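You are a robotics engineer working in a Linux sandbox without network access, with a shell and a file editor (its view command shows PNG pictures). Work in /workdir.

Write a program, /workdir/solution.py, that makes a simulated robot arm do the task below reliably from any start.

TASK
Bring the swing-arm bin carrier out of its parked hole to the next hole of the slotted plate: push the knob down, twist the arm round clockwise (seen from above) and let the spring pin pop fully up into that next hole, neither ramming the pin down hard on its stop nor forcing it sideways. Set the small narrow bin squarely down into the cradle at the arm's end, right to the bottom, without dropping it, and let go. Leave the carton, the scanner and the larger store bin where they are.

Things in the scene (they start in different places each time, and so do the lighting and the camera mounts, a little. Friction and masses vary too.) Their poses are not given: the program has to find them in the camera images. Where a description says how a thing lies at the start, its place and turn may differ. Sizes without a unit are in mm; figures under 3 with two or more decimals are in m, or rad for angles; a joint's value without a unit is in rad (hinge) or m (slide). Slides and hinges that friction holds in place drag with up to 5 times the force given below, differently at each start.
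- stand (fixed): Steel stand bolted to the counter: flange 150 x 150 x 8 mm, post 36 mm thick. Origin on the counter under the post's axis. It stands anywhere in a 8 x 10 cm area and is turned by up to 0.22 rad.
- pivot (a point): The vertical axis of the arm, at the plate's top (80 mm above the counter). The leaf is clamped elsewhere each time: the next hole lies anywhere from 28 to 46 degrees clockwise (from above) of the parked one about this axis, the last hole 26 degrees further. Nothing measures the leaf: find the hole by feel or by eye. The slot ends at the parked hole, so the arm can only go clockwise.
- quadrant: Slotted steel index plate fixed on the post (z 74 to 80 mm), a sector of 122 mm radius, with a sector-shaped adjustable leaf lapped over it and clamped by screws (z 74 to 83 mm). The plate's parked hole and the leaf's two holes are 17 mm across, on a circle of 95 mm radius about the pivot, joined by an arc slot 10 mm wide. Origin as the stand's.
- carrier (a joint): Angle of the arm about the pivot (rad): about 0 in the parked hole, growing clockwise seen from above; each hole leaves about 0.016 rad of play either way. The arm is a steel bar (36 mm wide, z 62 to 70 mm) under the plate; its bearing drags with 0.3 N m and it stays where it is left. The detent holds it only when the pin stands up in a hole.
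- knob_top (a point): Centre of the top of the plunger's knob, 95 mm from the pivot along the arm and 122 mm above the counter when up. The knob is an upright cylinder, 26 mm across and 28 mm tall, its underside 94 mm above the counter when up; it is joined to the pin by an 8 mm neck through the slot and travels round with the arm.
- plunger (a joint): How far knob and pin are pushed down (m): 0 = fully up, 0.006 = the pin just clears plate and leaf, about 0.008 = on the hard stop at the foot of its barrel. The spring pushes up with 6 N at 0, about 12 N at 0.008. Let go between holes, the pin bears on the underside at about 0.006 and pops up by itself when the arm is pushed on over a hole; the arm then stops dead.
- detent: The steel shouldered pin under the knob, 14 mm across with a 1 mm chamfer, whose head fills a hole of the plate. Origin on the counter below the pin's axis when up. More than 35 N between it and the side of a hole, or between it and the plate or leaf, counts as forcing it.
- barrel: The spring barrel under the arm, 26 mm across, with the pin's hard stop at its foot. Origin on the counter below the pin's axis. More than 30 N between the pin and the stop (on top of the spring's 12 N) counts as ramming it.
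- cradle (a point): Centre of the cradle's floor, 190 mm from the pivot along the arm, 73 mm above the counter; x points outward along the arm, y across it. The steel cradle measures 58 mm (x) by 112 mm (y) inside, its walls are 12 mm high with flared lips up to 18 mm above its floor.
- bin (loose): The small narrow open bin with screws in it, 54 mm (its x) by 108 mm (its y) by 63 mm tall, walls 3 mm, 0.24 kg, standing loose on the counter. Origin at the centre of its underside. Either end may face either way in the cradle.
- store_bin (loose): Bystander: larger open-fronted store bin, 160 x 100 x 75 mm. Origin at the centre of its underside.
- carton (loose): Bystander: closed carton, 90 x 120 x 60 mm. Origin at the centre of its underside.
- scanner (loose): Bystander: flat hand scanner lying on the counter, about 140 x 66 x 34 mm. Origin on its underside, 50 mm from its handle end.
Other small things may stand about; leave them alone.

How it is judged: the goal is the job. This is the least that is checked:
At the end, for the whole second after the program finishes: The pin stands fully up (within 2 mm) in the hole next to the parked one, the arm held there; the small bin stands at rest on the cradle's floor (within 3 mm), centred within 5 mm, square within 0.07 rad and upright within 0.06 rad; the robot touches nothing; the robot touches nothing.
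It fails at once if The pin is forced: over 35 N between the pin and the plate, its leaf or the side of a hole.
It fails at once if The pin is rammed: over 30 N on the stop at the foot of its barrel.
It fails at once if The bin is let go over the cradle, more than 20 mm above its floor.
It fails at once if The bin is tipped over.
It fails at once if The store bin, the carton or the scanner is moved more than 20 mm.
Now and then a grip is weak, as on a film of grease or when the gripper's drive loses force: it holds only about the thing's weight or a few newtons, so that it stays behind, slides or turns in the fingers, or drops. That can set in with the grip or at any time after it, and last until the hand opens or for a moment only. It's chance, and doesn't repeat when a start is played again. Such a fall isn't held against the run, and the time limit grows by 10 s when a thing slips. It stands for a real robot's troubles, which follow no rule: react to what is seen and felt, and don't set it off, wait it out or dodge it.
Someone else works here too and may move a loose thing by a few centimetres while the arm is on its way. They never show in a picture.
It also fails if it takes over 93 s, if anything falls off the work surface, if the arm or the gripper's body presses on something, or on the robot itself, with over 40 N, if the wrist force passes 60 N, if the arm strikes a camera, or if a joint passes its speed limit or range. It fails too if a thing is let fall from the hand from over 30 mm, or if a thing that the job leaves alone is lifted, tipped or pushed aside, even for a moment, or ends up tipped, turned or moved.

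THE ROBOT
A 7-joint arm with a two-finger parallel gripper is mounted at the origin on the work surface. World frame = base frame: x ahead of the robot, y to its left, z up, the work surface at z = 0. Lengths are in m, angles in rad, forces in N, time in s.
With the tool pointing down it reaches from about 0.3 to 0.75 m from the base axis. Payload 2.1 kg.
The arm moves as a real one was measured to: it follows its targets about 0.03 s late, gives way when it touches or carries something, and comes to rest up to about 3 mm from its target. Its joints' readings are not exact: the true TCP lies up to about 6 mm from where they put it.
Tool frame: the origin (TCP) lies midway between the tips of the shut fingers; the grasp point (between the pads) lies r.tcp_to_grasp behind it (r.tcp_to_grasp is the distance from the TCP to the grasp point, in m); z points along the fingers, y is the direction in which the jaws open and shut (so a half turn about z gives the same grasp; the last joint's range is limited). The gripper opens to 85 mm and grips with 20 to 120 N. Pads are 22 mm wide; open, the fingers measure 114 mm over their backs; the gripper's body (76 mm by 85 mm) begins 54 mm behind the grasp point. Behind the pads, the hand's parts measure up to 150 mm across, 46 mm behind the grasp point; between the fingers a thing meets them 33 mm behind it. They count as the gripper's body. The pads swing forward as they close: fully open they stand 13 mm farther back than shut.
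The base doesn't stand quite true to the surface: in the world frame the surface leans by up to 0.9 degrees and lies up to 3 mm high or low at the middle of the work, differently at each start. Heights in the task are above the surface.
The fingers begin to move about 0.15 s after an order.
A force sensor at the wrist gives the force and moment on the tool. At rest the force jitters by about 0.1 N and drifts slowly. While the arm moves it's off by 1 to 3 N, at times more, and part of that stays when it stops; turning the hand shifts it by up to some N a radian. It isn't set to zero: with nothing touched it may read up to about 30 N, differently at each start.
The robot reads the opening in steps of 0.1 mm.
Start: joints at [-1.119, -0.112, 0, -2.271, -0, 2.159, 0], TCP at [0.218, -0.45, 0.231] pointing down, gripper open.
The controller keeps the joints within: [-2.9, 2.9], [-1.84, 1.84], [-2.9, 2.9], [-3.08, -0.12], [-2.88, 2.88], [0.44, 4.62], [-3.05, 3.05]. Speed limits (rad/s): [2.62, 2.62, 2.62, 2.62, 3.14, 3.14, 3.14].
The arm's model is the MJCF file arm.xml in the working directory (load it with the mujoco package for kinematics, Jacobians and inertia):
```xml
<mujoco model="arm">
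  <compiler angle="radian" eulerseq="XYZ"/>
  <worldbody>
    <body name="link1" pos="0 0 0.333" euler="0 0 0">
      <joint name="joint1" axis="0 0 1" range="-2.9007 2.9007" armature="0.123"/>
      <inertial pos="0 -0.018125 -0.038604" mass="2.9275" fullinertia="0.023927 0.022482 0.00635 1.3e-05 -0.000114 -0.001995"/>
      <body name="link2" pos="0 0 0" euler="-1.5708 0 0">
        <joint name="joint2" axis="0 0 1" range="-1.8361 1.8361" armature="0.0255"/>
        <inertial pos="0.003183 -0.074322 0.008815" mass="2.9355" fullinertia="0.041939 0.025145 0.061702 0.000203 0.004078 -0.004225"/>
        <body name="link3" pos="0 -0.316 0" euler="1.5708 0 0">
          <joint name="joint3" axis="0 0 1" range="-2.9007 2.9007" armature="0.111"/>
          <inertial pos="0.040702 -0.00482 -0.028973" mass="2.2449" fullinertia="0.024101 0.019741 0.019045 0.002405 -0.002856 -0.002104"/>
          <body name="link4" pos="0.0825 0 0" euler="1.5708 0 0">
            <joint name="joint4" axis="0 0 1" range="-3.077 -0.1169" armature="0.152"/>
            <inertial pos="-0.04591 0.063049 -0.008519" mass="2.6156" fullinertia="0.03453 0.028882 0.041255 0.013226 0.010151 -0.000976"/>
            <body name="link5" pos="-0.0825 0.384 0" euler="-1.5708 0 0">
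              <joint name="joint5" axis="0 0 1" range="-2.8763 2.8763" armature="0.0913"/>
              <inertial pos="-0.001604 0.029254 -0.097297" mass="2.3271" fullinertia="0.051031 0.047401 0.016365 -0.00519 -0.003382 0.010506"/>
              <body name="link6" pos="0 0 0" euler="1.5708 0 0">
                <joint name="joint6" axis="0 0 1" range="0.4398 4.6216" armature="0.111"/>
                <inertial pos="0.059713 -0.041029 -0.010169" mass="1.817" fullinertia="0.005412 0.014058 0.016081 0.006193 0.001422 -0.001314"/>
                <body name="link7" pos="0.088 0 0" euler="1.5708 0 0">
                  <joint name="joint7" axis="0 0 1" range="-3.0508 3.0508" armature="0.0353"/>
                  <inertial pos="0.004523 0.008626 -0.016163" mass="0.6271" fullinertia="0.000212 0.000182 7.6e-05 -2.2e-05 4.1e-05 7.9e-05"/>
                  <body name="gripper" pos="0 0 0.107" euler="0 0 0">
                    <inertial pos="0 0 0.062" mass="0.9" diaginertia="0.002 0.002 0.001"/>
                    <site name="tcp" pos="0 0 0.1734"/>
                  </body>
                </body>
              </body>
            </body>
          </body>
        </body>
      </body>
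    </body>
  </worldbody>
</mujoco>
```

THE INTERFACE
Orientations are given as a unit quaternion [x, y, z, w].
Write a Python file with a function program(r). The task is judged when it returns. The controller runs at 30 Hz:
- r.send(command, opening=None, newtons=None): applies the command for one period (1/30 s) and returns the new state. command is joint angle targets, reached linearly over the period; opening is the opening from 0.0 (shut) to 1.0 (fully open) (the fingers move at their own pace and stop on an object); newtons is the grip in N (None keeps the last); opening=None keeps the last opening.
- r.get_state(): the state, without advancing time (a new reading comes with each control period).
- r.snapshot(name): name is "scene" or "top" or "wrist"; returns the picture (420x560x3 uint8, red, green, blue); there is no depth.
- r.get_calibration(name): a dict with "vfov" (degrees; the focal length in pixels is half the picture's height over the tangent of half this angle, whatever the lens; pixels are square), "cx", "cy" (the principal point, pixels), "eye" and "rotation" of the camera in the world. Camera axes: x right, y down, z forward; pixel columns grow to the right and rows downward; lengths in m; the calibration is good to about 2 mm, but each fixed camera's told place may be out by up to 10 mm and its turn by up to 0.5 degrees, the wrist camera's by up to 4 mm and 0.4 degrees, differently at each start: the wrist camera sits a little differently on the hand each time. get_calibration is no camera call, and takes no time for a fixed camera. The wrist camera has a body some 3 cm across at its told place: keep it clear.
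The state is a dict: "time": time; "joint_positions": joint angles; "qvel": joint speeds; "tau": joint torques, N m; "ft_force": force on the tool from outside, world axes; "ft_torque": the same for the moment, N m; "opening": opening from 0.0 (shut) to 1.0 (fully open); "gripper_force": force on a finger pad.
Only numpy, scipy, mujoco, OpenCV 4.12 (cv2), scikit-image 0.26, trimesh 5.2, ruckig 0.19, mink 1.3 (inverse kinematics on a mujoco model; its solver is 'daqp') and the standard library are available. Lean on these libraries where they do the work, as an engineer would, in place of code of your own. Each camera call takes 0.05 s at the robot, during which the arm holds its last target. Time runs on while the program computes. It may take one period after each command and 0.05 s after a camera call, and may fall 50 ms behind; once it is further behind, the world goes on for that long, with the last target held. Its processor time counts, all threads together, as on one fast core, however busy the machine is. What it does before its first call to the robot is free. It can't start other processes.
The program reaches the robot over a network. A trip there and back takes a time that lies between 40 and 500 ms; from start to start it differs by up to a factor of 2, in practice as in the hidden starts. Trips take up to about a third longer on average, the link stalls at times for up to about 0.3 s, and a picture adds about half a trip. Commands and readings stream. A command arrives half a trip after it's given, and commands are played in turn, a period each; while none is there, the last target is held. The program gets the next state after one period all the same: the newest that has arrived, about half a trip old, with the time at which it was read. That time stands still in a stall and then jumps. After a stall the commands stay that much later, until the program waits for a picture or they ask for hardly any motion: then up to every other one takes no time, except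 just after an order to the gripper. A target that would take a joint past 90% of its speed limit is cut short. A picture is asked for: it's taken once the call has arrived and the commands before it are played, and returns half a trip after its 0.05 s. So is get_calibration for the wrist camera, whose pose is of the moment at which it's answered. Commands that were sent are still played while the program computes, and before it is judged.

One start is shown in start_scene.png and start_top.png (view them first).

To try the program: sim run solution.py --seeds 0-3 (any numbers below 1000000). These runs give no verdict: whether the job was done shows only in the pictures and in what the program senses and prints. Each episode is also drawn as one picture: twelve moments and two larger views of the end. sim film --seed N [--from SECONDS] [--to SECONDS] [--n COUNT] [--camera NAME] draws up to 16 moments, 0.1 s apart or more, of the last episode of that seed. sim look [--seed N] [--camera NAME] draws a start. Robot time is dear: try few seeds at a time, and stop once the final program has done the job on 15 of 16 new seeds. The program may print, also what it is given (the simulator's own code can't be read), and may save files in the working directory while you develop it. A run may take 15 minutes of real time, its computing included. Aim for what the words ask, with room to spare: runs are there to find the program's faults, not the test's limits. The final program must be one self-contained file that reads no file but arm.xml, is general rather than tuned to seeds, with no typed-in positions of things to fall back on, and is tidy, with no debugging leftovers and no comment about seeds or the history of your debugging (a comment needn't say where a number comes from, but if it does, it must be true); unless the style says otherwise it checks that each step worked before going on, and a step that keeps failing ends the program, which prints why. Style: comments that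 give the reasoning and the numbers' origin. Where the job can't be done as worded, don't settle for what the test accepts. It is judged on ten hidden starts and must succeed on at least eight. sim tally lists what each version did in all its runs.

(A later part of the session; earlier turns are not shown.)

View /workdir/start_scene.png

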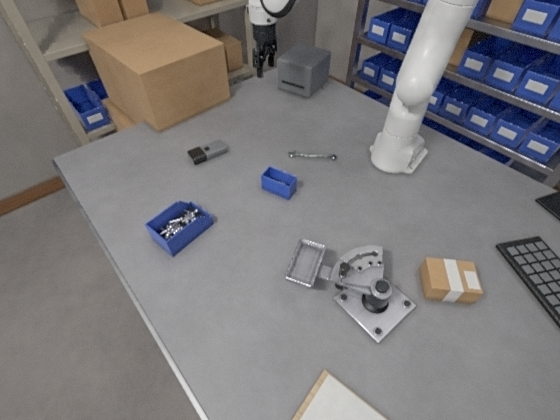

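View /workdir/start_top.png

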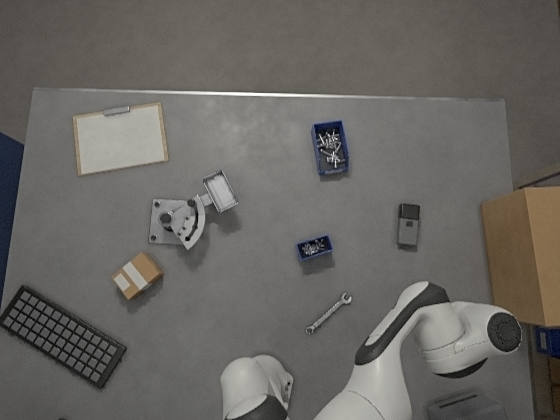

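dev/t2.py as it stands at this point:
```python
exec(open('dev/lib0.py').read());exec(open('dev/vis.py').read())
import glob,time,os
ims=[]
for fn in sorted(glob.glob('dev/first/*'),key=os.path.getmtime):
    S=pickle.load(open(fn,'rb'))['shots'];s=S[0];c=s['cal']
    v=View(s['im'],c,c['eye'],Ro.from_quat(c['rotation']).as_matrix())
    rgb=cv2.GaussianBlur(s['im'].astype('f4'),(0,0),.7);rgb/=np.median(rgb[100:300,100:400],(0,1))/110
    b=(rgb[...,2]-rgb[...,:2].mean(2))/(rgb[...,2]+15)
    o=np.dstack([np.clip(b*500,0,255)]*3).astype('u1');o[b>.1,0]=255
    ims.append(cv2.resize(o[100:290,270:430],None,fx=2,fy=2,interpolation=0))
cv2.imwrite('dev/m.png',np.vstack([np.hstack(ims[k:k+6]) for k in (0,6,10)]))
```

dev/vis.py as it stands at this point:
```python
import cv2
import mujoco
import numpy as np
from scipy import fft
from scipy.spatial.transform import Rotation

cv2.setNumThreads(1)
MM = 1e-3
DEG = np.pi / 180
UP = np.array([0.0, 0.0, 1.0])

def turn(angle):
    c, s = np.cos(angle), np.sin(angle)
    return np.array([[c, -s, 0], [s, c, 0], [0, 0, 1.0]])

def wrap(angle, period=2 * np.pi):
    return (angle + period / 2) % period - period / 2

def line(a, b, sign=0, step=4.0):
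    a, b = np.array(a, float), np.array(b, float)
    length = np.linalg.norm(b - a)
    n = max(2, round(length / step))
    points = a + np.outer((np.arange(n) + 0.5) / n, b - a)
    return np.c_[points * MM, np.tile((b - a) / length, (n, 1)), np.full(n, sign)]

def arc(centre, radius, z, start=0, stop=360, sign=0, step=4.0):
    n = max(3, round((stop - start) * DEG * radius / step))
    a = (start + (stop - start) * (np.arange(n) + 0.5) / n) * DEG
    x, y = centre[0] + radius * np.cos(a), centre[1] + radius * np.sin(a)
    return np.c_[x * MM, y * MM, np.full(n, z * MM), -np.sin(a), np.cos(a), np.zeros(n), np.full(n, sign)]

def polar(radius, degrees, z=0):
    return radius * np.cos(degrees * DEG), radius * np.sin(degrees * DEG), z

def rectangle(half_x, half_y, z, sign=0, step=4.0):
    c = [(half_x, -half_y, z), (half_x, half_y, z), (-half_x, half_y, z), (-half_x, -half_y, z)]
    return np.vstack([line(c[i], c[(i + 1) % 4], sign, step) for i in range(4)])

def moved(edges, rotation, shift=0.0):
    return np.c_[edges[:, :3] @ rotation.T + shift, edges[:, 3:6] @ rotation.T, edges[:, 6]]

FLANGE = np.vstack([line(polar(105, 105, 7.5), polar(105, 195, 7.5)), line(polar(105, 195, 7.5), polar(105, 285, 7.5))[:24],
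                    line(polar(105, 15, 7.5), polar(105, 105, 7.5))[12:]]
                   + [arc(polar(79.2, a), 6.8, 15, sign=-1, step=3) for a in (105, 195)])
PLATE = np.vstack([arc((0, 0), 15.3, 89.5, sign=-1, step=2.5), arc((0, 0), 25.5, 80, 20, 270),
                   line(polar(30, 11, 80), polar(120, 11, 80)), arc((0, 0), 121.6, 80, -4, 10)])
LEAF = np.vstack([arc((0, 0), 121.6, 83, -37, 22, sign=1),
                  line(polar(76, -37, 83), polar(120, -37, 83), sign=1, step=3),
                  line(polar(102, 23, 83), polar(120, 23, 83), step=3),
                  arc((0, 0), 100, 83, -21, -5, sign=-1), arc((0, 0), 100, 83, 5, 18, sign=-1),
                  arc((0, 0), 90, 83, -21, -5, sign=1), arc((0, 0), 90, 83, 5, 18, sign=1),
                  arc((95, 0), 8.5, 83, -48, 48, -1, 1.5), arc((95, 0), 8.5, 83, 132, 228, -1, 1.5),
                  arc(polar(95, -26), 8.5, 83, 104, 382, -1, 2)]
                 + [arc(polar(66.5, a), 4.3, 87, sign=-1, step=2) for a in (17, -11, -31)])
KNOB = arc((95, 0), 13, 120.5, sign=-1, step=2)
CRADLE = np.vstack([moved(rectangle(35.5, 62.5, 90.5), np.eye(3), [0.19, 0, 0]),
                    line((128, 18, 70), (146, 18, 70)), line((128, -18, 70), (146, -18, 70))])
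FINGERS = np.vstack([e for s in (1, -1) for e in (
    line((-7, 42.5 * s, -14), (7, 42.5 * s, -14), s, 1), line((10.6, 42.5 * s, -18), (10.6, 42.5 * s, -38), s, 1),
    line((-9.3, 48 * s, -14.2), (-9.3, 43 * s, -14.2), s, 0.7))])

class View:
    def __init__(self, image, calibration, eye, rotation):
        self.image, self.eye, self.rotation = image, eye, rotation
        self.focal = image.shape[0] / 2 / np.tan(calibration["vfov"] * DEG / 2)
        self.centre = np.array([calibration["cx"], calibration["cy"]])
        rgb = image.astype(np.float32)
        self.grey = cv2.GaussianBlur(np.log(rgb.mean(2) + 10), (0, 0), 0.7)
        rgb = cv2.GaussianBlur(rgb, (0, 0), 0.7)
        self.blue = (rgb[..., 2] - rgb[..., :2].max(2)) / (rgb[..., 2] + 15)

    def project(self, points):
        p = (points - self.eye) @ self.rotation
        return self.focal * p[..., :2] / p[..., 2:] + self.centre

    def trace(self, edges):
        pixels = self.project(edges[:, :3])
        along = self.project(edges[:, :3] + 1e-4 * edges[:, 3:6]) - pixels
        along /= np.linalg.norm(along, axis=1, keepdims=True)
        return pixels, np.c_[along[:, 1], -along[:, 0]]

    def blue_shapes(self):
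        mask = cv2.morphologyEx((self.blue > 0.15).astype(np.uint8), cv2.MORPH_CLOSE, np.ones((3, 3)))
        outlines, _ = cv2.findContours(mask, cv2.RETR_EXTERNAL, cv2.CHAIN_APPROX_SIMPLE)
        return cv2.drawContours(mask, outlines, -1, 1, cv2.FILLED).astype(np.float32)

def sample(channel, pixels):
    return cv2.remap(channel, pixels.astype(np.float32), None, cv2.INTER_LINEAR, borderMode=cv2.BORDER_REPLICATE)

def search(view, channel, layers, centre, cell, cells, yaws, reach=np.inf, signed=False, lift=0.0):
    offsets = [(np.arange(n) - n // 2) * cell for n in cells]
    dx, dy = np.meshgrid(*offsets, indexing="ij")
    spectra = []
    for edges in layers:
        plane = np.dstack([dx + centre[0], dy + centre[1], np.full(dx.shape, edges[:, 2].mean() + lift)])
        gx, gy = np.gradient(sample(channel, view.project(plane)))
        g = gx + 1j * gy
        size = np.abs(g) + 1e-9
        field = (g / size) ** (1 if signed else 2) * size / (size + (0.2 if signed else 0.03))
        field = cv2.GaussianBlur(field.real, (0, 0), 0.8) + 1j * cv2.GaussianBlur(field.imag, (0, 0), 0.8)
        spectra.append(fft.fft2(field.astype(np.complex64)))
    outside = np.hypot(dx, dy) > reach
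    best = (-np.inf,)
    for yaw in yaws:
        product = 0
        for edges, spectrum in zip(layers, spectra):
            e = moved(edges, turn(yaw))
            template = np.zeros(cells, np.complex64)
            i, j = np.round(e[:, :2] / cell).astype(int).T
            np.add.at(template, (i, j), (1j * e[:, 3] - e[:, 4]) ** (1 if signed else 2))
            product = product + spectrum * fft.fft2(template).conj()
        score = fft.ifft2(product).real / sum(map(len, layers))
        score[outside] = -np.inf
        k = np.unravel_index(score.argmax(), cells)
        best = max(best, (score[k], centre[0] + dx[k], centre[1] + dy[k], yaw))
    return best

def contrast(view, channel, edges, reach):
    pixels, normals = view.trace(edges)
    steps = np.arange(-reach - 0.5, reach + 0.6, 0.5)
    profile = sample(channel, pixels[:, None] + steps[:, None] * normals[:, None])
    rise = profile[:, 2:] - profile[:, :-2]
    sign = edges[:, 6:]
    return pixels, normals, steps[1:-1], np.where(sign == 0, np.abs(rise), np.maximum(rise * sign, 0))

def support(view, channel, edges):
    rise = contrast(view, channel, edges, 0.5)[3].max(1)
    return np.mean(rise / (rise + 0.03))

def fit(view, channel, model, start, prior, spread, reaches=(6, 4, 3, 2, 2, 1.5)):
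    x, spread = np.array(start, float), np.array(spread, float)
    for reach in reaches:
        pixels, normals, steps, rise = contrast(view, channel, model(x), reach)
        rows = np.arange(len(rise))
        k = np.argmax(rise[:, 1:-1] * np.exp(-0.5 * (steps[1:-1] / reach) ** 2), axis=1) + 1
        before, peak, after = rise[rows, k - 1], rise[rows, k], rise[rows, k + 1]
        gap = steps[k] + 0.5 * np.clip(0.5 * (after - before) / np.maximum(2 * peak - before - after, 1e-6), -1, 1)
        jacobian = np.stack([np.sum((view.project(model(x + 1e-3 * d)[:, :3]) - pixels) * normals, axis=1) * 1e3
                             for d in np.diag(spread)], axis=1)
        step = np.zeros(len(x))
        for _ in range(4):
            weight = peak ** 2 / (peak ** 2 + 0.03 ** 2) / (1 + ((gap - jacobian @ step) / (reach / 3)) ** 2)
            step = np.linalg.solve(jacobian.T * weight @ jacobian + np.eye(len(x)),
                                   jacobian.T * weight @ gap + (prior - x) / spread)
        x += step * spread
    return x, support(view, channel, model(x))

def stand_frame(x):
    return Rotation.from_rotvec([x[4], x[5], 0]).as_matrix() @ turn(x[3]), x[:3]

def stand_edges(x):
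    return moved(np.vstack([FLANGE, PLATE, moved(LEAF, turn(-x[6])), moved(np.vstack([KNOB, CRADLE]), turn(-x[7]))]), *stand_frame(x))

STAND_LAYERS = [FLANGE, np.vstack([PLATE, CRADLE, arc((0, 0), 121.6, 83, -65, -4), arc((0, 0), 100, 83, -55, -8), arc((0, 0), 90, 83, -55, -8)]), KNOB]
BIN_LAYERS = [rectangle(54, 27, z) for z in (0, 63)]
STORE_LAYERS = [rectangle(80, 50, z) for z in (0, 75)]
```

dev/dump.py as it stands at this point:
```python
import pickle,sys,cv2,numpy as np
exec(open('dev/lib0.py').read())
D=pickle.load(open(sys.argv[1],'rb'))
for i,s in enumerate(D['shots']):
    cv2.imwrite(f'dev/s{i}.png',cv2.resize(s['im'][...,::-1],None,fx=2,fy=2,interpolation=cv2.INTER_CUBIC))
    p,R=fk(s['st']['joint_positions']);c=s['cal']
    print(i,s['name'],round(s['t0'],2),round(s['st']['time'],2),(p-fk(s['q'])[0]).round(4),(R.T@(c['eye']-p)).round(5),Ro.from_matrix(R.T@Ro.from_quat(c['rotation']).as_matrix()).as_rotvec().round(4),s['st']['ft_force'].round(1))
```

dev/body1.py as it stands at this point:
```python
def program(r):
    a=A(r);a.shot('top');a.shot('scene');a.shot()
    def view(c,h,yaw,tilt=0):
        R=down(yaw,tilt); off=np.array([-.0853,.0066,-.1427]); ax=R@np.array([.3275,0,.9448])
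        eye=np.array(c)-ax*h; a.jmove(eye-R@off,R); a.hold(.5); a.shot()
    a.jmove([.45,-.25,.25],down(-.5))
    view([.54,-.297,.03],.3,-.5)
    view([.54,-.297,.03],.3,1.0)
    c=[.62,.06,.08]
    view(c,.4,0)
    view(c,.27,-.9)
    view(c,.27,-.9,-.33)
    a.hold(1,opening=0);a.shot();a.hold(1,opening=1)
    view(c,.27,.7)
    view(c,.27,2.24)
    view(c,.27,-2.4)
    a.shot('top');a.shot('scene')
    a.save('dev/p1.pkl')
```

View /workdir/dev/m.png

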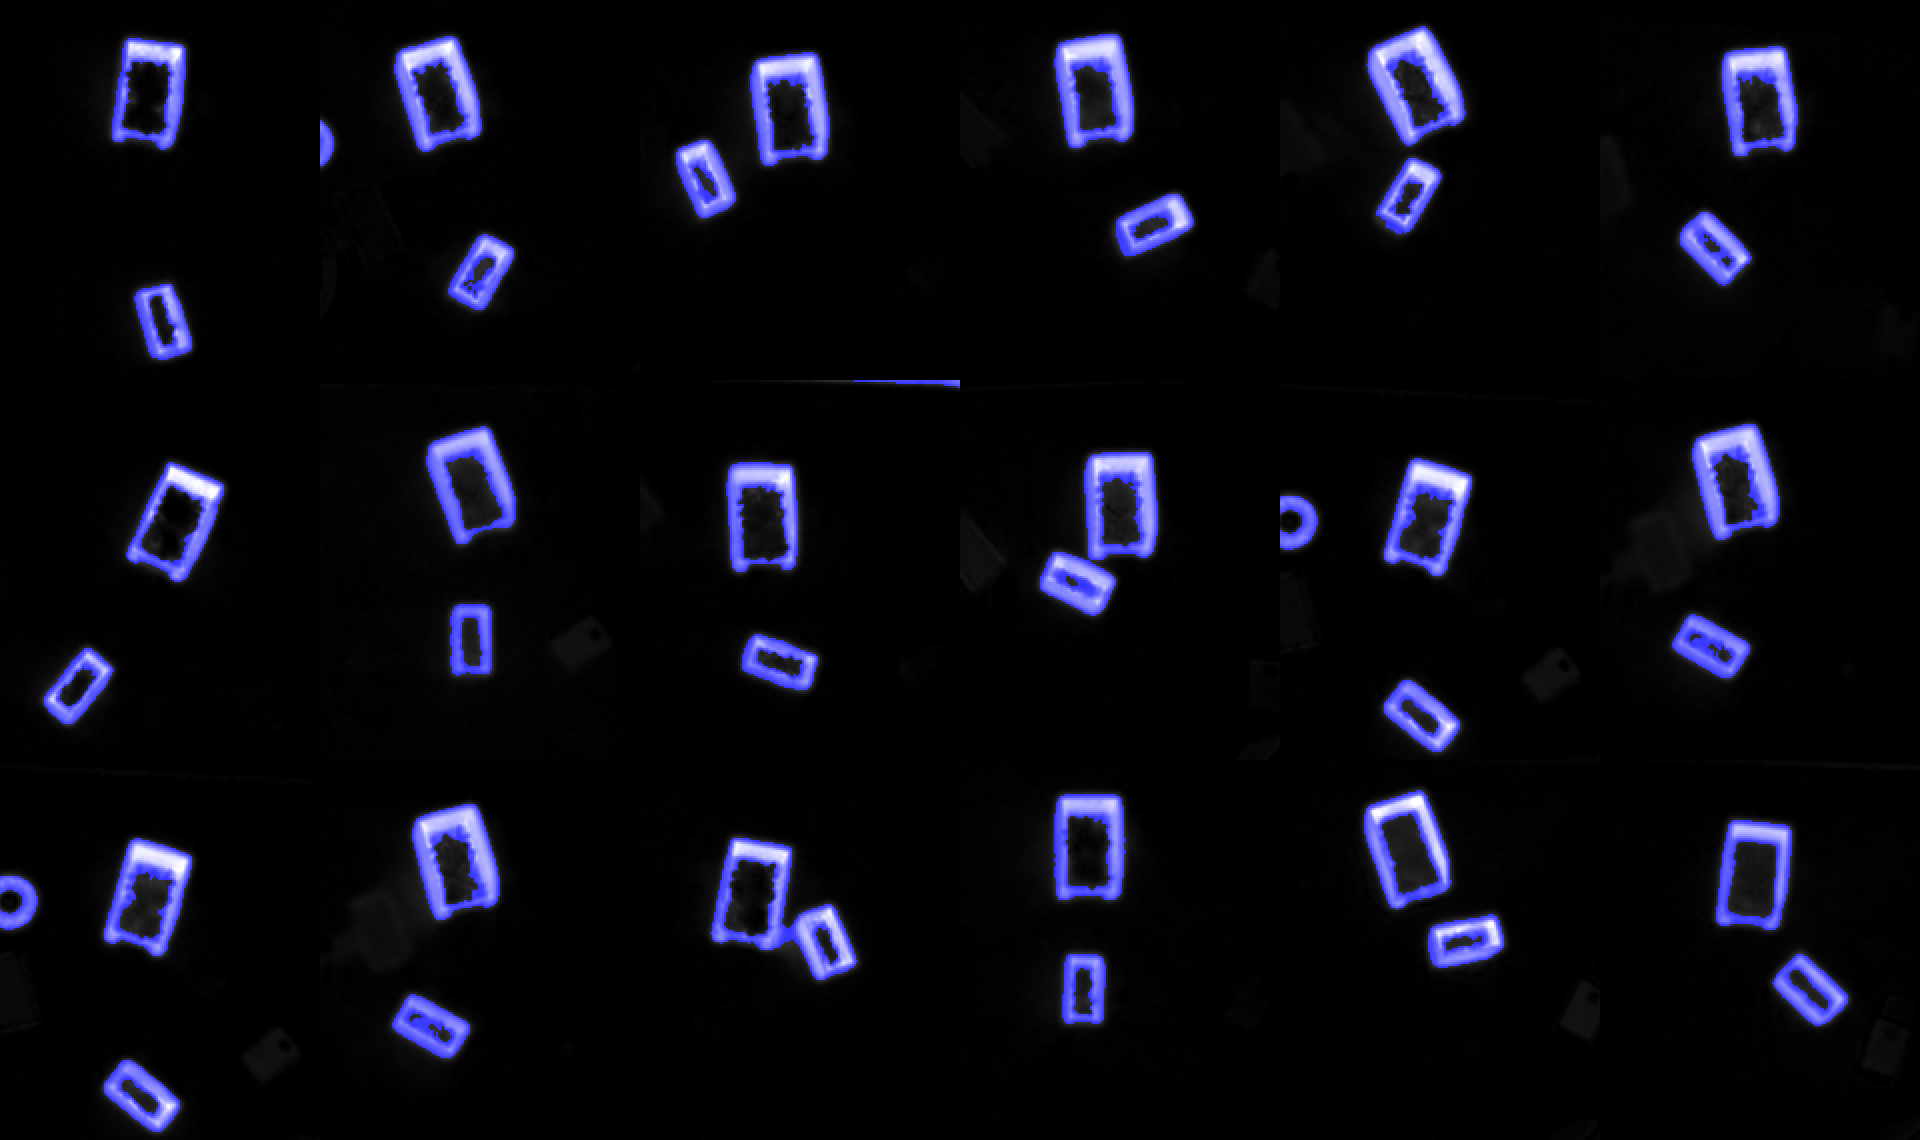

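```bash
cd /workdir && python - <<'E'
s=open('dev/vis.py').read()
s=s.replace('''        self.grey = cv2.GaussianBlur(np.log(rgb.mean(2) + 10), (0, 0), 0.7)
        rgb = cv2.GaussianBlur(rgb, (0, 0), 0.7)
        self.blue = (rgb[..., 2] - rgb[..., :2].max(2)) / (rgb[..., 2] + 15)
''','''        rgb = cv2.GaussianBlur(rgb, (0, 0), 0.7)
        rgb /= np.median(rgb[::8, ::8], axis=(0, 1))
        self.grey = rgb.mean(2)
        self.blue = rgb[..., 2] - rgb[..., :2].mean(2)
''').replace("field = (g / size) ** (1 if signed else 2) * size / (size + (0.2 if signed else 0.03))","field = (g / size) ** 2 * size / (size + 0.03)").replace("** (1 if signed else 2))","** 2)").replace(" signed=False,","")
s+='''
def scan(view, x, index, values, edges):
    def score(v):
        y=x.copy(); y[index]=v
        return support(view, view.grey, moved(moved(edges,turn(-v)),*stand_frame(y)))
    return max(values,key=score)
SPREAD=np.array([.01,.01,.006,.03,.012,.012,.02,.012])
def first_fit(view,guess):
    mid=np.array(guess[:2])
    b=max(search(view,view.grey,STAND_LAYERS,mid,.002,(256,256),guess[2]+np.arange(-6,6.1,1.5)*DEG,reach=.04,lift=z)+(z,) for z in (-.006,0,.006))
    x=np.array([b[1],b[2],b[4],b[3],0,0,0,0.])
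    x[6]=scan(view,x,6,np.arange(26,48.1,.5)*DEG,LEAF)
    x,s=fit(view,view.grey,stand_edges,x,x,SPREAD)
    return x,s,b
'''
open('dev/vis.py','w').write(s)
E
cat > dev/t3.py <<'E'
exec(open('dev/lib0.py').read());exec(open('dev/vis.py').read())
import time
def draw(view,E,im,col=(0,0,255),k=2):
    for u in view.project(E[:,:3]):cv2.circle(im,tuple(((u+.5)*k-.5).round().astype(int)),1,col,-1)
S=pickle.load(open('dev/p1.pkl','rb'))['shots']
mod=lambda x:moved(FINGERS,Ro.from_rotvec(x[3:]).as_matrix(),x[:3])
for i in (2,3,4,5,6,7,9,10,11):
    w=S[i];p,R=fk(w['st']['joint_positions']);c=w['cal'];e,M=R.T@(c['eye']-p),R.T@Ro.from_quat(c['rotation']).as_matrix();vw=View(w['im'],c,e,M)
    x,sc=fit(vw,vw.grey,mod,np.zeros(6),np.zeros(6),[.003]*3+[.002,.002,.005],(10,8,6,4,3,2,2))
    Q=Ro.from_rotvec(x[3:]).as_matrix().T;e=Q@(e-x[:3]);M=Q@M
    print(i,(x*1e3).round(1),round(sc,2),(e*1e3).round(1))
    if i<5:continue
    v=View(w['im'],c,p+R@e,R@M);t=time.time()
    x,s,b=first_fit(v,(.566,.144,5.393));print('   ',(x[:3]*1e3).round(1),(x[3:]/DEG).round(2),round(s,2),np.round(b,3),round(time.time()-t,2))
    im=cv2.resize(w['im'][...,::-1],None,fx=3,fy=3,interpolation=2);draw(v,stand_edges(x),im,k=3);cv2.imwrite(f'dev/s{i}.png',im[:1100,350:1250])
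E
python dev/t3.py
```

View /workdir/dev/s6.png

```text
2 [ 0.6  2.4 -1.1 -0.3  0.1 -2. ] 0.89 [ -86.     4.1 -141.6]
3 [ 0.7  2.3 -1.  -0.3  0.1 -2.6] 0.89 [ -86.1    4.1 -141.7]
4 [ 0.6  2.4 -1.1 -0.1  0.2 -2. ] 0.9 [ -85.9    4.  -141.5]
5 [ 0.7  2.3 -1.  -0.4  0.1 -1.7] 0.85 [ -86.     4.2 -141.7]
    [573.  124.   -2.1] [ 3.1134e+02 -7.8000e-01  6.5000e-01  3.4300e+01  2.4000e-01] 0.79 [0.485 0.572 0.126 5.419 0.006] 0.07
6 [ 0.7  2.4 -1.  -0.2  0.1 -2.1] 0.9 [ -86.     4.  -141.7]
    [572.7 124.1  -1.7] [311.58  -0.78   0.79  34.58   0.37] 0.82 [ 0.485  0.574  0.124  5.445 -0.006] 0.08
7 [ 0.7  2.4 -1.1 -0.2  0.1 -1.9] 0.9 [ -86.     4.1 -141.6]
    [572.2 124.3  -2.5] [311.78  -0.59   0.63  34.87   0.52] 0.82 [0.508 0.572 0.124 5.445 0.   ] 0.08
9 [ 0.6  2.4 -1.  -0.4  0.  -2.2] 0.88 [ -85.9    4.1 -141.7]
    [573.4 125.6  -2.2] [ 3.1173e+02 -3.1000e-01  3.5000e-01  3.4760e+01 -4.0000e-02] 0.75 [0.426 0.574 0.126 5.445 0.   ] 0.08
10 [ 0.6  2.4 -0.9 -0.2  0.1 -2.5] 0.91 [ -85.9    4.1 -141.7]
    [571.4 125.9  -2.2] [311.83  -0.35   1.01  35.17   0.38] 0.81 [0.474 0.574 0.126 5.445 0.   ] 0.08
11 [ 0.5  2.4 -1.2 -0.6  0.1 -4.3] 0.93 [ -85.9    3.9 -141.5]
    [570.7 124.7  -1.9] [311.72  -0.63   1.17  34.79   0.65] 0.8 [ 0.479  0.574  0.126  5.419 -0.006] 0.08
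```

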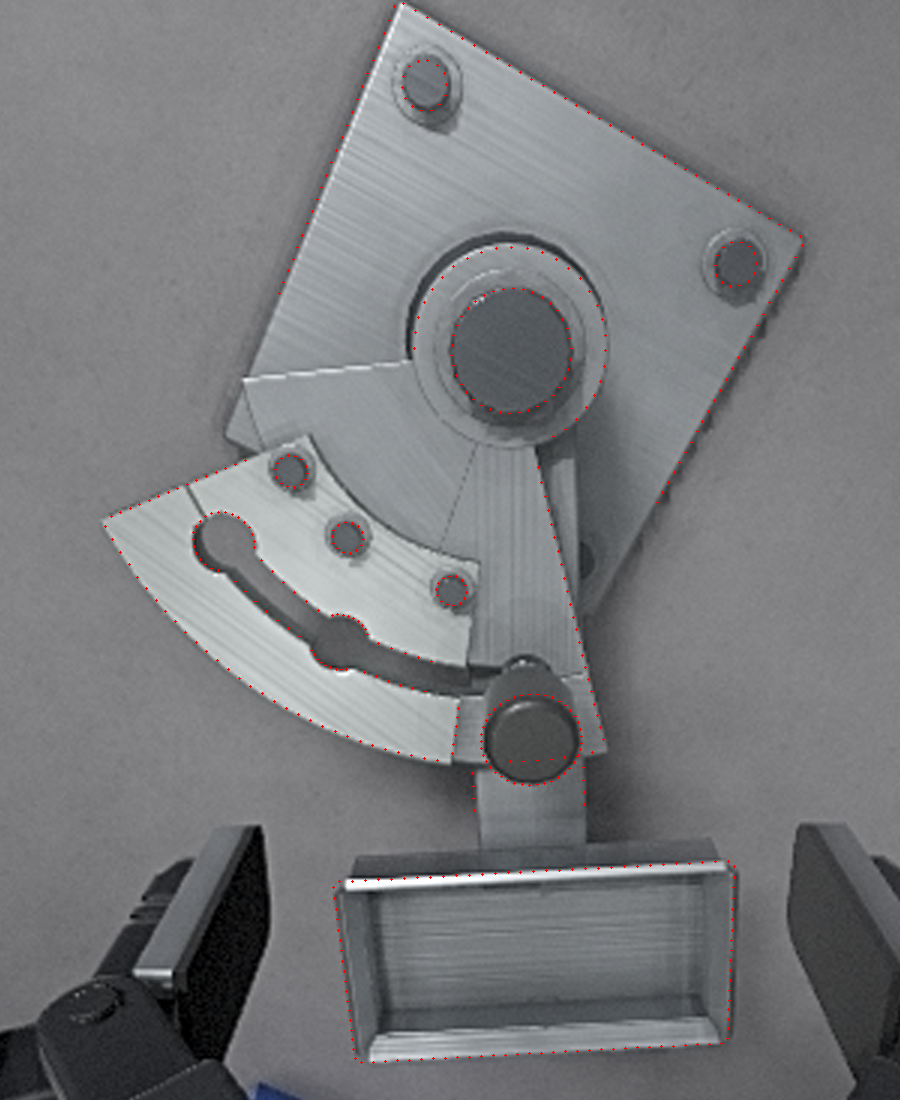

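```bash
cd /workdir && cat > dev/body3.py <<'E'
def program(r):
    a=A(r);s=a.shot('top');c=s['cal'];v=View(s['im'],c,c['eye'],Ro.from_quat(c['rotation']).as_matrix())
    b=search(v,v.grey,STAND_LAYERS,(.55,0),.004,(200,320),np.arange(0,360,3)*DEG)
    w=a.shot();p,R=fk(w['st']['joint_positions']);c=w['cal'];e,M=R.T@(c['eye']-p),R.T@Ro.from_quat(c['rotation']).as_matrix();vw=View(w['im'],c,e,M)
    mod=lambda x:moved(FINGERS,Ro.from_rotvec(x[3:]).as_matrix(),x[:3])
    x,sc=fit(vw,vw.grey,mod,np.zeros(6),np.zeros(6),[.003]*3+[.002,.002,.005],(10,8,6,4,3,2,2))
    Q=Ro.from_rotvec(x[3:]).as_matrix().T;e=Q@(e-x[:3]);M=Q@M
    def look():
        w=a.shot();p,R=fk(w['st']['joint_positions']);return View(w['im'],c,p+R@e,R@M)
    yaw=wrap(b[3]);k=np.array([b[1],b[2],0])+turn(yaw)@[.095,0,.122]
    a.jmove(k+[0,0,.10],down(yaw));a.hold(.4)
    x,s,_=first_fit(look(),b[1:]);print(x.round(4),s)
    def kn(ang,z):
        F,o=stand_frame(x);return o+F@turn(-ang)@[.095,0,z],F@turn(-ang)@np.diag([1,-1,-1.])
    a.jmove(*kn(x[7],.135),1.0);a.hold(.4)
    v=look();x,s=fit(v,v.grey,stand_edges,x,x,SPREAD);print(x.round(4),s)
    a.tag='down';a.hold(.6,opening=.5);a.line(kn(x[7],.101)[0],1.2);a.hold(.5)
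    a.tag='grip';a.hold(1.2,opening=0,newtons=60);look()
    a.tag='push';z=.101
    while z>.08:
        z-=.004/30;a.send(ik(*kn(x[7],z),a.q))
        if z>.1007:f0=a.st['ft_force'][2]
        if a.st['ft_force'][2]-f0>17:break
    print('z',z);a.hold(.6);look()
    a.tag='ease'
    for i in range(10):z+=.0001;a.send(ik(*kn(x[7],z),a.q))
    a.hold(.4);a.tag='twist';f0=a.st['ft_force'].copy();ang=x[7]
    while ang<x[6]:
        ang+=(2 if ang<.06 else 8)*DEG/30;a.send(ik(*kn(ang,z),a.q))
        if np.linalg.norm(a.st['ft_force']-f0)>22:print('abort');break
    a.hold(.6);look();a.tag='raise'
    for i in range(75):
        z+=.004/30;a.send(ik(*kn(ang,z),a.q))
        if a.st['ft_force'][2]-f0[2]<-18:break
    a.hold(.4);a.tag='open';a.hold(1,opening=1);look();a.p,a.R=kn(ang,z)
    a.line(kn(ang,.135)[0],1);a.hold(.4);v=look();x0=x.copy();x[7]=ang;x,s=fit(v,v.grey,stand_edges,x,x,SPREAD);print(x.round(4),s)
    pickle.dump(dict(log=a.log,shots=a.shots,x=x0),open('dev/p3.pkl','wb'))
E
cat dev/lib0.py dev/vis.py dev/body3.py > dev/probe3.py; sim run dev/probe3.py --seeds 2
cat > dev/pl.py <<'E'
exec(open('dev/lib0.py').read());exec(open('dev/vis.py').read())
D=pickle.load(open('dev/p3.pkl','rb'));x=D['x'];F,o=stand_frame(x)
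def pol(q):
    p=F.T@(fk(q)[0]-o);return np.hypot(*p[:2])*1e3,-np.arctan2(p[1],p[0]),p[2]*1e3
f0=[s for t,q,s in D['log'] if t=='down'][-1]['ft_force']
print('hole',x[6]*95)
for i,(t,q,s) in enumerate(D['log']):
    if t and i%4==0:
        c=pol(q);m_=pol(s['joint_positions']);f=(F@turn(-m_[1])).T@(s['ft_force']-f0)
        print('%-5s %.2f cmd %.1f %.1f %.1f  meas %.1f %.1f %.1f  F %5.1f %5.1f %5.1f  op %.1f g %.0f'%(t,s['time'],c[0],c[1]*95,c[2],m_[0],m_[1]*95,m_[2],*f,s['opening']*85,s['gripper_force']))
E
python dev/pl.py
```

```text
seed 2: ran (29.44 s, 0.27 s of it while the program computed)
  peaks (forces smoothed over 0.04 s; joint_speed as a share of its limit): {'wrist_N': 22.45, 'joint_speed': 0.48}
  printed:
    [ 4.6700e-01  9.3900e-02 -4.0000e-04  5.0631e+00  6.4000e-03  1.1000e-03
      6.8930e-01  4.4000e-03] 0.835496793081289
    [ 4.6670e-01  9.4100e-02 -6.0000e-04  5.0681e+00  5.1000e-03 -7.0000e-04
      6.9420e-01  7.0000e-03] 0.7711427054411868
    z 0.08353333333333345
    [ 4.6640e-01  9.4600e-02 -6.0000e-04  5.0659e+00  8.3000e-03  4.5000e-03
      6.9520e-01  6.8630e-01] 0.6486652172782109
seed 2 drawn, picture: /workdir/pics/film_35_2.png
1 run
hole 65.94537860858847
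down  5.20 cmd 95.5 0.6 135.0  meas 95.3 1.0 134.3  F  -0.2   0.8   0.1  op 85.0 g 0
down  5.32 cmd 95.5 0.6 135.0  meas 95.3 1.0 134.3  F   0.1   0.9   0.2  op 85.0 g 0
down  5.47 cmd 95.5 0.6 135.0  meas 95.3 1.0 134.3  F   0.2   0.7   0.3  op 68.3 g 0
down  5.59 cmd 95.5 0.6 135.0  meas 95.3 1.0 134.3  F   0.0   0.5   0.2  op 51.3 g 0
down  5.73 cmd 95.5 0.6 135.0  meas 95.3 1.0 134.3  F   0.0   0.5   0.4  op 42.4 g 0
down  5.88 cmd 95.5 0.6 133.8  meas 95.3 1.0 134.3  F  -0.1   0.5   0.5  op 42.4 g 0
down  6.01 cmd 95.4 0.6 130.4  meas 95.3 1.0 134.3  F   0.1   0.4   0.7  op 42.4 g 0
down  6.14 cmd 95.4 0.6 124.9  meas 95.3 1.2 132.8  F   0.1   0.0   0.6  op 42.4 g 0
down  6.28 cmd 95.3 0.6 118.0  meas 95.2 1.4 127.0  F   1.1  -0.2  -0.2  op 42.4 g 0
down  6.39 cmd 95.2 0.6 111.1  meas 95.3 1.3 120.7  F  -0.1  -0.1  -0.7  op 42.4 g 0
down  6.53 cmd 95.1 0.7 105.6  meas 95.3 1.4 113.3  F   0.9   0.8   0.1  op 42.4 g 0
down  6.67 cmd 95.0 0.7 102.2  meas 95.4 1.4 107.0  F   0.4  -0.5  -0.6  op 42.4 g 0
down  6.78 cmd 95.0 0.7 101.1  meas 95.4 1.3 103.2  F   0.6   0.4  -0.5  op 42.4 g 0
down  6.93 cmd 95.0 0.7 101.0  meas 95.5 1.2 101.3  F   0.2   0.1   0.1  op 42.4 g 0
down  7.07 cmd 95.0 0.7 101.0  meas 95.5 1.2 101.3  F   0.3   0.1   0.1  op 42.4 g 0
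down  7.19 cmd 95.0 0.7 101.0  meas 95.5 1.2 101.3  F   0.3   0.3   0.2  op 42.4 g 0
down  7.34 cmd 95.0 0.7 101.0  meas 95.5 1.2 101.3  F  -0.1  -0.3  -0.0  op 42.4 g 0
grip  7.46 cmd 95.0 0.7 101.0  meas 95.5 1.2 101.3  F  -0.3   0.2   0.2  op 42.4 g 0
grip  7.59 cmd 95.0 0.7 101.0  meas 95.5 1.2 101.3  F  -0.2  -0.1   0.3  op 42.4 g 0
grip  7.74 cmd 95.0 0.7 101.0  meas 95.5 1.2 101.3  F  -0.1  -0.1  -0.0  op 31.8 g 0
grip  7.87 cmd 95.0 0.7 101.0  meas 95.4 1.3 101.6  F   0.3  -1.3   3.0  op 23.8 g 62
grip  8.00 cmd 95.0 0.7 101.0  meas 95.4 1.3 101.6  F   0.7  -1.0   2.0  op 23.8 g 62
grip  8.12 cmd 95.0 0.7 101.0  meas 95.4 1.3 101.6  F   0.4  -0.9   2.3  op 23.8 g 62
grip  8.28 cmd 95.0 0.7 101.0  meas 95.5 1.3 101.6  F   0.8  -1.2   2.1  op 23.8 g 62
grip  8.40 cmd 95.0 0.7 101.0  meas 95.5 1.3 101.6  F   0.5  -1.1   2.2  op 23.8 g 62
grip  8.53 cmd 95.0 0.7 101.0  meas 95.5 1.3 101.6  F   0.5  -0.9   2.0  op 23.8 g 62
push  9.04 cmd 95.0 0.7 100.6  meas 95.5 1.3 101.6  F   0.8  -1.0   2.2  op 23.8 g 62
push  9.17 cmd 95.0 0.7 100.1  meas 95.5 1.3 101.6  F   0.3  -1.9   3.4  op 23.8 g 62
push  9.31 cmd 95.0 0.7 99.5  meas 95.5 1.3 101.6  F   0.3  -1.8   4.3  op 23.8 g 62
push  9.43 cmd 95.0 0.7 99.0  meas 95.5 1.3 101.5  F  -0.1  -2.1   5.4  op 23.8 g 63
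push  9.56 cmd 95.0 0.7 98.5  meas 95.5 1.3 101.5  F   0.5  -2.2   5.4  op 23.8 g 63
push  9.62 cmd 95.0 0.7 97.9  meas 95.5 1.3 101.4  F   0.3  -2.1   5.4  op 23.8 g 63
push  9.83 cmd 95.0 0.7 97.4  meas 95.5 1.3 101.2  F   0.4  -1.7   5.8  op 23.8 g 63
push  9.97 cmd 95.0 0.7 96.9  meas 95.5 1.3 100.9  F   0.7  -1.6   5.8  op 23.8 g 63
push  10.10 cmd 95.0 0.7 96.3  meas 95.5 1.3 100.4  F  -0.0  -1.8   5.7  op 23.8 g 63
push  10.23 cmd 95.0 0.7 95.8  meas 95.5 1.3 100.0  F   0.1  -2.1   6.2  op 23.8 g 63
push  10.37 cmd 95.0 0.7 95.3  meas 95.5 1.3 99.6  F  -0.1  -1.9   6.5  op 23.8 g 63
push  10.50 cmd 95.0 0.7 94.7  meas 95.5 1.3 99.2  F  -0.3  -2.0   6.7  op 23.8 g 63
push  10.62 cmd 95.0 0.7 94.2  meas 95.5 1.3 98.8  F  -0.4  -1.8   7.0  op 23.8 g 63
push  10.77 cmd 95.0 0.7 93.7  meas 95.5 1.3 98.4  F  -0.3  -1.9   7.3  op 23.8 g 63
push  10.89 cmd 95.0 0.7 93.1  meas 95.5 1.3 98.0  F  -0.4  -2.0   7.8  op 23.8 g 63
push  11.04 cmd 95.0 0.7 92.6  meas 95.5 1.3 97.5  F  -0.5  -2.0   7.9  op 23.8 g 63
push  11.16 cmd 95.0 0.7 92.1  meas 95.5 1.3 97.2  F  -0.7  -2.1   8.3  op 23.8 g 63
push  11.31 cmd 95.0 0.7 91.5  meas 95.5 1.3 96.7  F  -0.5  -2.3   9.0  op 23.8 g 63
push  11.44 cmd 95.0 0.7 91.0  meas 95.5 1.3 96.3  F  -0.4  -2.6   8.9  op 23.8 g 63
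push  11.56 cmd 95.0 0.7 90.5  meas 95.5 1.3 95.9  F  -0.7  -2.5   9.2  op 23.8 g 63
push  11.70 cmd 95.0 0.7 89.9  meas 95.5 1.3 95.5  F  -0.7  -2.6   9.3  op 23.8 g 63
push  11.83 cmd 95.0 0.7 89.4  meas 95.5 1.3 95.1  F  -0.5  -2.4  10.0  op 23.8 g 63
push  11.97 cmd 95.0 0.7 88.9  meas 95.5 1.3 94.6  F  -0.7  -2.2  10.3  op 23.8 g 63
push  12.11 cmd 95.0 0.7 88.3  meas 95.5 1.3 94.2  F  -0.9  -2.5  10.1  op 23.8 g 63
push  12.23 cmd 95.0 0.7 87.8  meas 95.5 1.3 93.8  F  -0.6  -2.4  10.7  op 23.8 g 63
push  12.35 cmd 95.0 0.7 87.3  meas 95.5 1.3 93.5  F  -0.6  -2.4  10.8  op 23.8 g 63
push  12.50 cmd 95.0 0.7 86.7  meas 95.5 1.3 93.4  F  -0.8  -3.5  12.6  op 23.8 g 63
push  12.63 cmd 95.0 0.7 86.2  meas 95.5 1.3 93.3  F  -0.8  -3.5  13.3  op 23.8 g 63
push  12.78 cmd 95.0 0.7 85.7  meas 95.5 1.3 93.3  F  -1.3  -3.7  14.6  op 23.8 g 64
push  12.90 cmd 95.0 0.7 85.1  meas 95.5 1.3 93.3  F  -1.4  -4.1  15.9  op 23.8 g 64
push  13.04 cmd 95.0 0.7 84.6  meas 95.5 1.3 93.3  F  -1.4  -4.5  17.2  op 23.8 g 64
push  13.17 cmd 95.0 0.7 84.1  meas 95.5 1.3 93.3  F  -1.5  -4.9  18.5  op 23.8 g 64
push  13.30 cmd 95.0 0.7 83.5  meas 95.5 1.3 93.2  F  -1.7  -5.4  19.6  op 23.8 g 64
push  13.43 cmd 95.0 0.7 83.5  meas 95.5 1.3 93.2  F  -1.6  -5.7  20.7  op 23.8 g 64
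push  13.56 cmd 95.0 0.7 83.5  meas 95.5 1.3 93.2  F  -1.7  -6.0  21.5  op 23.8 g 64
push  13.70 cmd 95.0 0.7 83.5  meas 95.5 1.3 93.2  F  -1.7  -6.1  21.4  op 23.8 g 64
push  13.83 cmd 95.0 0.7 83.5  meas 95.5 1.3 93.2  F  -1.9  -6.0  21.9  op 23.8 g 64
ease  14.33 cmd 95.0 0.7 83.7  meas 95.5 1.3 93.2  F  -2.0  -5.9  21.8  op 23.8 g 64
ease  14.45 cmd 95.0 0.7 84.1  meas 95.5 1.3 93.2  F  -1.8  -5.8  21.5  op 23.8 g 64
ease  14.60 cmd 95.0 0.7 84.5  meas 95.5 1.3 93.2  F  -1.7  -5.8  21.4  op 23.8 g 64
ease  14.73 cmd 95.0 0.7 84.5  meas 95.5 1.3 93.2  F  -1.9  -6.1  21.7  op 23.8 g 64
ease  14.87 cmd 95.0 0.7 84.5  meas 95.5 1.3 93.2  F  -1.7  -5.8  21.5  op 23.8 g 64
ease  15.01 cmd 95.0 0.7 84.5  meas 95.5 1.3 93.2  F  -1.9  -5.8  21.5  op 23.8 g 64
twist 15.13 cmd 95.0 1.1 84.5  meas 95.5 1.3 93.2  F  -1.7  -6.0  21.7  op 23.8 g 64
twist 15.27 cmd 95.0 1.6 84.5  meas 95.4 1.3 93.2  F  -1.6  -6.1  21.5  op 23.8 g 64
twist 15.39 cmd 95.0 2.0 84.5  meas 95.4 1.3 93.2  F  -1.5  -6.0  21.8  op 23.8 g 64
twist 15.53 cmd 95.0 2.4 84.5  meas 95.4 1.4 93.2  F  -1.4  -5.6  21.6  op 23.8 g 64
twist 15.67 cmd 95.0 2.9 84.5  meas 95.4 1.4 93.2  F  -1.4  -4.4  21.4  op 23.8 g 64
twist 15.81 cmd 95.0 3.3 84.5  meas 95.4 1.4 93.2  F  -1.2  -4.0  20.6  op 23.8 g 64
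twist 15.93 cmd 95.0 3.8 84.5  meas 95.4 1.5 93.2  F  -1.5  -3.5  20.9  op 23.8 g 64
twist 16.07 cmd 95.0 4.2 84.5  meas 95.4 1.5 93.1  F  -1.4  -3.0  20.7  op 23.8 g 64
twist 16.21 cmd 95.0 4.6 84.5  meas 95.4 1.6 93.1  F  -0.9  -2.0  20.2  op 23.8 g 64
twist 16.33 cmd 95.0 5.1 84.5  meas 95.4 1.6 93.1  F  -1.1  -1.5  20.0  op 23.8 g 64
twist 16.47 cmd 95.0 5.5 84.5  meas 95.4 1.6 93.1  F  -0.6  -1.0  19.5  op 23.8 g 64
twist 16.60 cmd 95.0 6.6 84.5  meas 95.4 1.7 93.1  F  -0.8  -0.4  19.5  op 23.8 g 64
twist 16.73 cmd 95.0 8.4 84.5  meas 95.4 2.3 93.1  F  -0.5  -0.8  19.7  op 23.8 g 64
twist 16.79 cmd 95.0 10.2 84.5  meas 95.4 3.1 93.1  F  -0.5  -0.9  19.2  op 23.8 g 64
twist 17.01 cmd 95.0 11.9 84.5  meas 95.4 5.4 93.1  F  -0.6  -0.6  19.4  op 23.8 g 64
twist 17.14 cmd 95.0 13.7 84.5  meas 95.4 6.4 93.1  F  -0.9  -1.0  19.3  op 23.8 g 64
twist 17.27 cmd 95.0 15.5 84.5  meas 95.3 8.5 93.1  F  -0.5  -0.4  19.2  op 23.8 g 64
twist 17.40 cmd 95.0 17.2 84.5  meas 95.3 10.0 93.1  F  -0.6  -0.9  19.2  op 23.8 g 64
twist 17.53 cmd 95.0 19.0 84.5  meas 95.3 11.8 93.1  F  -0.4  -0.4  19.2  op 23.8 g 64
twist 17.66 cmd 95.0 20.8 84.5  meas 95.3 13.5 93.1  F   0.0  -1.1  19.4  op 23.8 g 64
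twist 17.81 cmd 95.0 22.6 84.5  meas 95.3 15.5 93.0  F  -0.3  -0.9  19.6  op 23.8 g 64
twist 17.93 cmd 95.0 24.3 84.5  meas 95.3 17.1 93.0  F   0.3  -1.2  19.5  op 23.8 g 64
twist 18.06 cmd 95.0 26.1 84.5  meas 95.3 18.8 93.0  F   0.2  -0.9  19.8  op 23.8 g 64
twist 18.20 cmd 95.0 27.9 84.5  meas 95.3 20.7 93.0  F   0.4  -0.8  20.1  op 23.8 g 64
twist 18.32 cmd 95.0 29.6 84.5  meas 95.2 22.3 93.0  F   0.2  -0.8  20.1  op 23.8 g 64
twist 18.47 cmd 95.0 31.4 84.5  meas 95.2 24.2 93.0  F   0.2  -1.0  20.3  op 23.8 g 64
twist 18.60 cmd 95.0 33.2 84.5  meas 95.2 26.0 93.0  F   0.5  -1.0  19.2  op 23.8 g 64
twist 18.73 cmd 95.0 34.9 84.5  meas 95.2 27.8 93.0  F   0.5  -0.8  19.5  op 23.8 g 64
twist 18.87 cmd 95.0 36.7 84.5  meas 95.2 29.5 93.0  F   0.7  -0.7  19.9  op 23.8 g 64
twist 18.97 cmd 95.0 38.5 84.5  meas 95.2 30.9 93.0  F   0.3  -1.1  19.6  op 23.8 g 64
twist 18.97 cmd 95.0 40.2 84.5  meas 95.2 30.9 93.0  F   0.3  -1.1  19.6  op 23.8 g 64
twist 19.27 cmd 95.0 42.0 84.5  meas 95.2 34.4 92.9  F   1.2  -1.2  20.3  op 23.8 g 64
twist 19.39 cmd 95.0 43.8 84.5  meas 95.2 36.0 92.9  F   0.3  -1.1  19.7  op 23.8 g 64
twist 19.52 cmd 95.0 45.5 84.5  meas 95.2 37.8 92.9  F  -0.2  -1.4  20.0  op 23.8 g 64
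twist 19.67 cmd 95.0 47.3 84.5  meas 95.2 39.7 92.9  F   0.0  -1.3  20.2  op 23.8 g 64
twist 19.81 cmd 95.0 49.1 84.5  meas 95.2 41.6 92.9  F  -0.4  -1.5  20.1  op 23.8 g 64
twist 19.93 cmd 95.0 50.9 84.5  meas 95.2 43.2 92.9  F   0.0  -1.4  19.9  op 23.8 g 64
twist 20.06 cmd 95.0 52.6 84.5  meas 95.2 44.9 92.9  F   0.2  -1.8  20.3  op 23.8 g 64
twist 20.20 cmd 95.0 54.4 84.5  meas 95.2 46.8 92.9  F  -0.1  -1.8  20.3  op 23.8 g 64
twist 20.34 cmd 95.0 56.2 84.5  meas 95.2 48.7 92.9  F   1.0  -1.4  20.3  op 23.8 g 64
twist 20.45 cmd 95.0 57.9 84.5  meas 95.2 50.1 92.9  F   0.7  -1.7  20.7  op 23.8 g 64
twist 20.60 cmd 95.0 59.7 84.5  meas 95.2 52.1 92.9  F   0.5  -1.7  20.6  op 23.8 g 64
twist 20.73 cmd 95.0 61.5 84.5  meas 95.2 53.7 92.9  F   0.7  -1.6  20.5  op 23.8 g 64
twist 20.88 cmd 95.0 63.2 84.5  meas 95.2 55.7 92.9  F   1.3  -1.8  20.8  op 23.8 g 64
twist 21.01 cmd 95.0 65.0 84.5  meas 95.1 57.5 92.9  F   0.7  -1.6  21.3  op 23.8 g 64
twist 21.14 cmd 95.0 66.3 84.5  meas 95.1 59.3 92.9  F   1.5  -2.1  20.9  op 23.8 g 64
twist 21.27 cmd 95.0 66.3 84.5  meas 95.1 61.0 92.9  F   1.5  -2.4  21.0  op 23.8 g 64
twist 21.40 cmd 95.0 66.3 84.5  meas 95.1 62.7 92.9  F   2.3  -1.9  20.5  op 23.8 g 64
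twist 21.53 cmd 95.0 66.3 84.5  meas 95.1 62.9 92.9  F   2.0  -2.1  21.5  op 23.8 g 64
twist 21.68 cmd 95.0 66.3 84.5  meas 95.1 62.9 92.9  F   2.0  -2.0  21.4  op 23.8 g 64
raise 22.17 cmd 95.0 66.3 84.9  meas 95.1 62.9 92.9  F   2.2  -2.1  21.4  op 23.8 g 64
raise 22.32 cmd 95.0 66.3 85.5  meas 95.1 62.9 92.9  F   1.9  -1.9  20.4  op 23.8 g 64
raise 22.44 cmd 95.0 66.3 86.0  meas 95.1 62.9 92.9  F   2.3  -1.6  19.3  op 23.8 g 64
raise 22.58 cmd 95.0 66.3 86.5  meas 95.1 62.9 92.9  F   1.7  -1.3  18.1  op 23.8 g 64
raise 22.71 cmd 95.0 66.3 87.1  meas 95.1 62.9 92.9  F   1.7  -1.2  16.9  op 23.8 g 64
raise 22.85 cmd 95.0 66.3 87.6  meas 95.1 62.9 93.0  F   1.4  -0.7  15.4  op 23.8 g 64
raise 22.98 cmd 95.0 66.3 88.1  meas 95.1 63.0 93.0  F   1.2  -0.4  14.6  op 23.8 g 64
raise 23.12 cmd 95.0 66.3 88.7  meas 95.1 63.1 93.0  F   1.2  -0.5  13.1  op 23.8 g 63
raise 23.25 cmd 95.0 66.3 89.2  meas 95.1 63.1 93.0  F   0.8  -0.1  12.0  op 23.8 g 63
raise 23.38 cmd 95.0 66.3 89.7  meas 95.1 63.2 93.1  F   0.8  -0.0  11.1  op 23.8 g 63
raise 23.51 cmd 95.0 66.3 90.3  meas 95.1 63.2 93.3  F   1.0  -0.2  10.9  op 23.8 g 63
raise 23.65 cmd 95.0 66.3 90.8  meas 95.1 63.3 93.9  F   0.5   0.2  10.5  op 23.8 g 63
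raise 23.77 cmd 95.0 66.3 91.3  meas 95.1 63.3 94.2  F   0.7  -0.2  10.4  op 23.8 g 63
raise 23.91 cmd 95.0 66.3 91.9  meas 95.1 63.3 94.6  F   0.8   0.0  10.2  op 23.8 g 63
raise 24.04 cmd 95.0 66.3 92.4  meas 95.1 63.4 95.1  F   0.7   0.1   9.6  op 23.8 g 63
raise 24.17 cmd 95.0 66.3 92.9  meas 95.1 63.4 95.1  F   0.3   0.8   8.4  op 23.8 g 63
raise 24.31 cmd 95.0 66.3 93.5  meas 95.1 63.4 95.2  F   0.3   1.1   6.8  op 23.8 g 63
raise 24.44 cmd 95.0 66.3 94.0  meas 95.1 63.5 95.2  F   0.1   1.7   5.8  op 23.8 g 63
raise 24.58 cmd 95.0 66.3 94.5  meas 95.1 63.5 95.2  F   0.1   2.1   4.4  op 23.8 g 62
raise 24.70 cmd 95.0 66.3 94.5  meas 95.1 63.5 95.3  F  -0.3   2.6   3.0  op 23.8 g 62
raise 24.84 cmd 95.0 66.3 94.5  meas 95.1 63.6 95.3  F  -0.2   2.3   2.9  op 23.8 g 62
raise 24.98 cmd 95.0 66.3 94.5  meas 95.1 63.6 95.3  F   0.1   2.4   3.0  op 23.8 g 62
open  25.06 cmd 95.0 66.3 94.5  meas 95.1 63.6 95.3  F  -0.1   2.4   2.9  op 23.8 g 62
open  25.25 cmd 95.0 66.3 94.5  meas 95.1 63.6 95.3  F  -0.0   2.2   2.7  op 23.8 g 62
open  25.38 cmd 95.0 66.3 94.5  meas 95.6 65.5 93.9  F   0.6  -0.7  -0.1  op 39.5 g 0
open  25.52 cmd 95.0 66.3 94.5  meas 95.7 65.8 93.8  F   0.7  -0.4   0.0  op 60.5 g 0
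open  25.64 cmd 95.0 66.3 94.5  meas 95.7 65.7 94.0  F   0.6  -0.4   0.2  op 77.7 g 0
open  25.78 cmd 95.0 66.3 94.5  meas 95.7 65.7 94.0  F   0.2  -0.2   0.3  op 85.0 g 0
open  25.92 cmd 95.0 66.3 94.5  meas 95.7 65.7 94.0  F   0.6   0.0   0.4  op 85.0 g 0
open  26.37 cmd 95.0 66.3 94.6  meas 95.7 65.7 94.0  F   0.7  -0.2   0.0  op 85.0 g 0
open  26.37 cmd 95.0 66.3 96.9  meas 95.7 65.7 94.0  F   0.7  -0.2   0.0  op 85.0 g 0
open  26.66 cmd 95.0 66.3 103.0  meas 95.7 65.7 94.0  F   0.6  -0.1   0.2  op 85.0 g 0
open  26.80 cmd 95.0 66.3 112.2  meas 95.5 65.2 95.6  F   0.5  -0.2   0.0  op 85.0 g 0
open  26.93 cmd 95.0 66.3 122.2  meas 95.5 65.5 101.9  F   0.7  -0.7  -1.1  op 85.0 g 0
open  27.04 cmd 95.0 66.3 130.1  meas 95.4 65.4 110.3  F   0.3  -0.4  -0.2  op 85.0 g 0
open  27.19 cmd 95.0 66.3 134.2  meas 95.3 65.5 122.0  F   0.6   0.3  -0.6  op 85.0 g 0
open  27.32 cmd 95.0 66.3 135.0  meas 95.3 65.6 130.1  F   0.4  -0.4   0.1  op 85.0 g 0
open  27.47 cmd 95.0 66.3 135.0  meas 95.3 65.8 134.2  F   1.0   0.0   0.3  op 85.0 g 0
open  27.58 cmd 95.0 66.3 135.0  meas 95.3 65.9 134.6  F   0.7  -0.1  -0.1  op 85.0 g 0
open  27.73 cmd 95.0 66.3 135.0  meas 95.3 65.9 134.5  F   0.8  -0.1   0.2  op 85.0 g 0
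```

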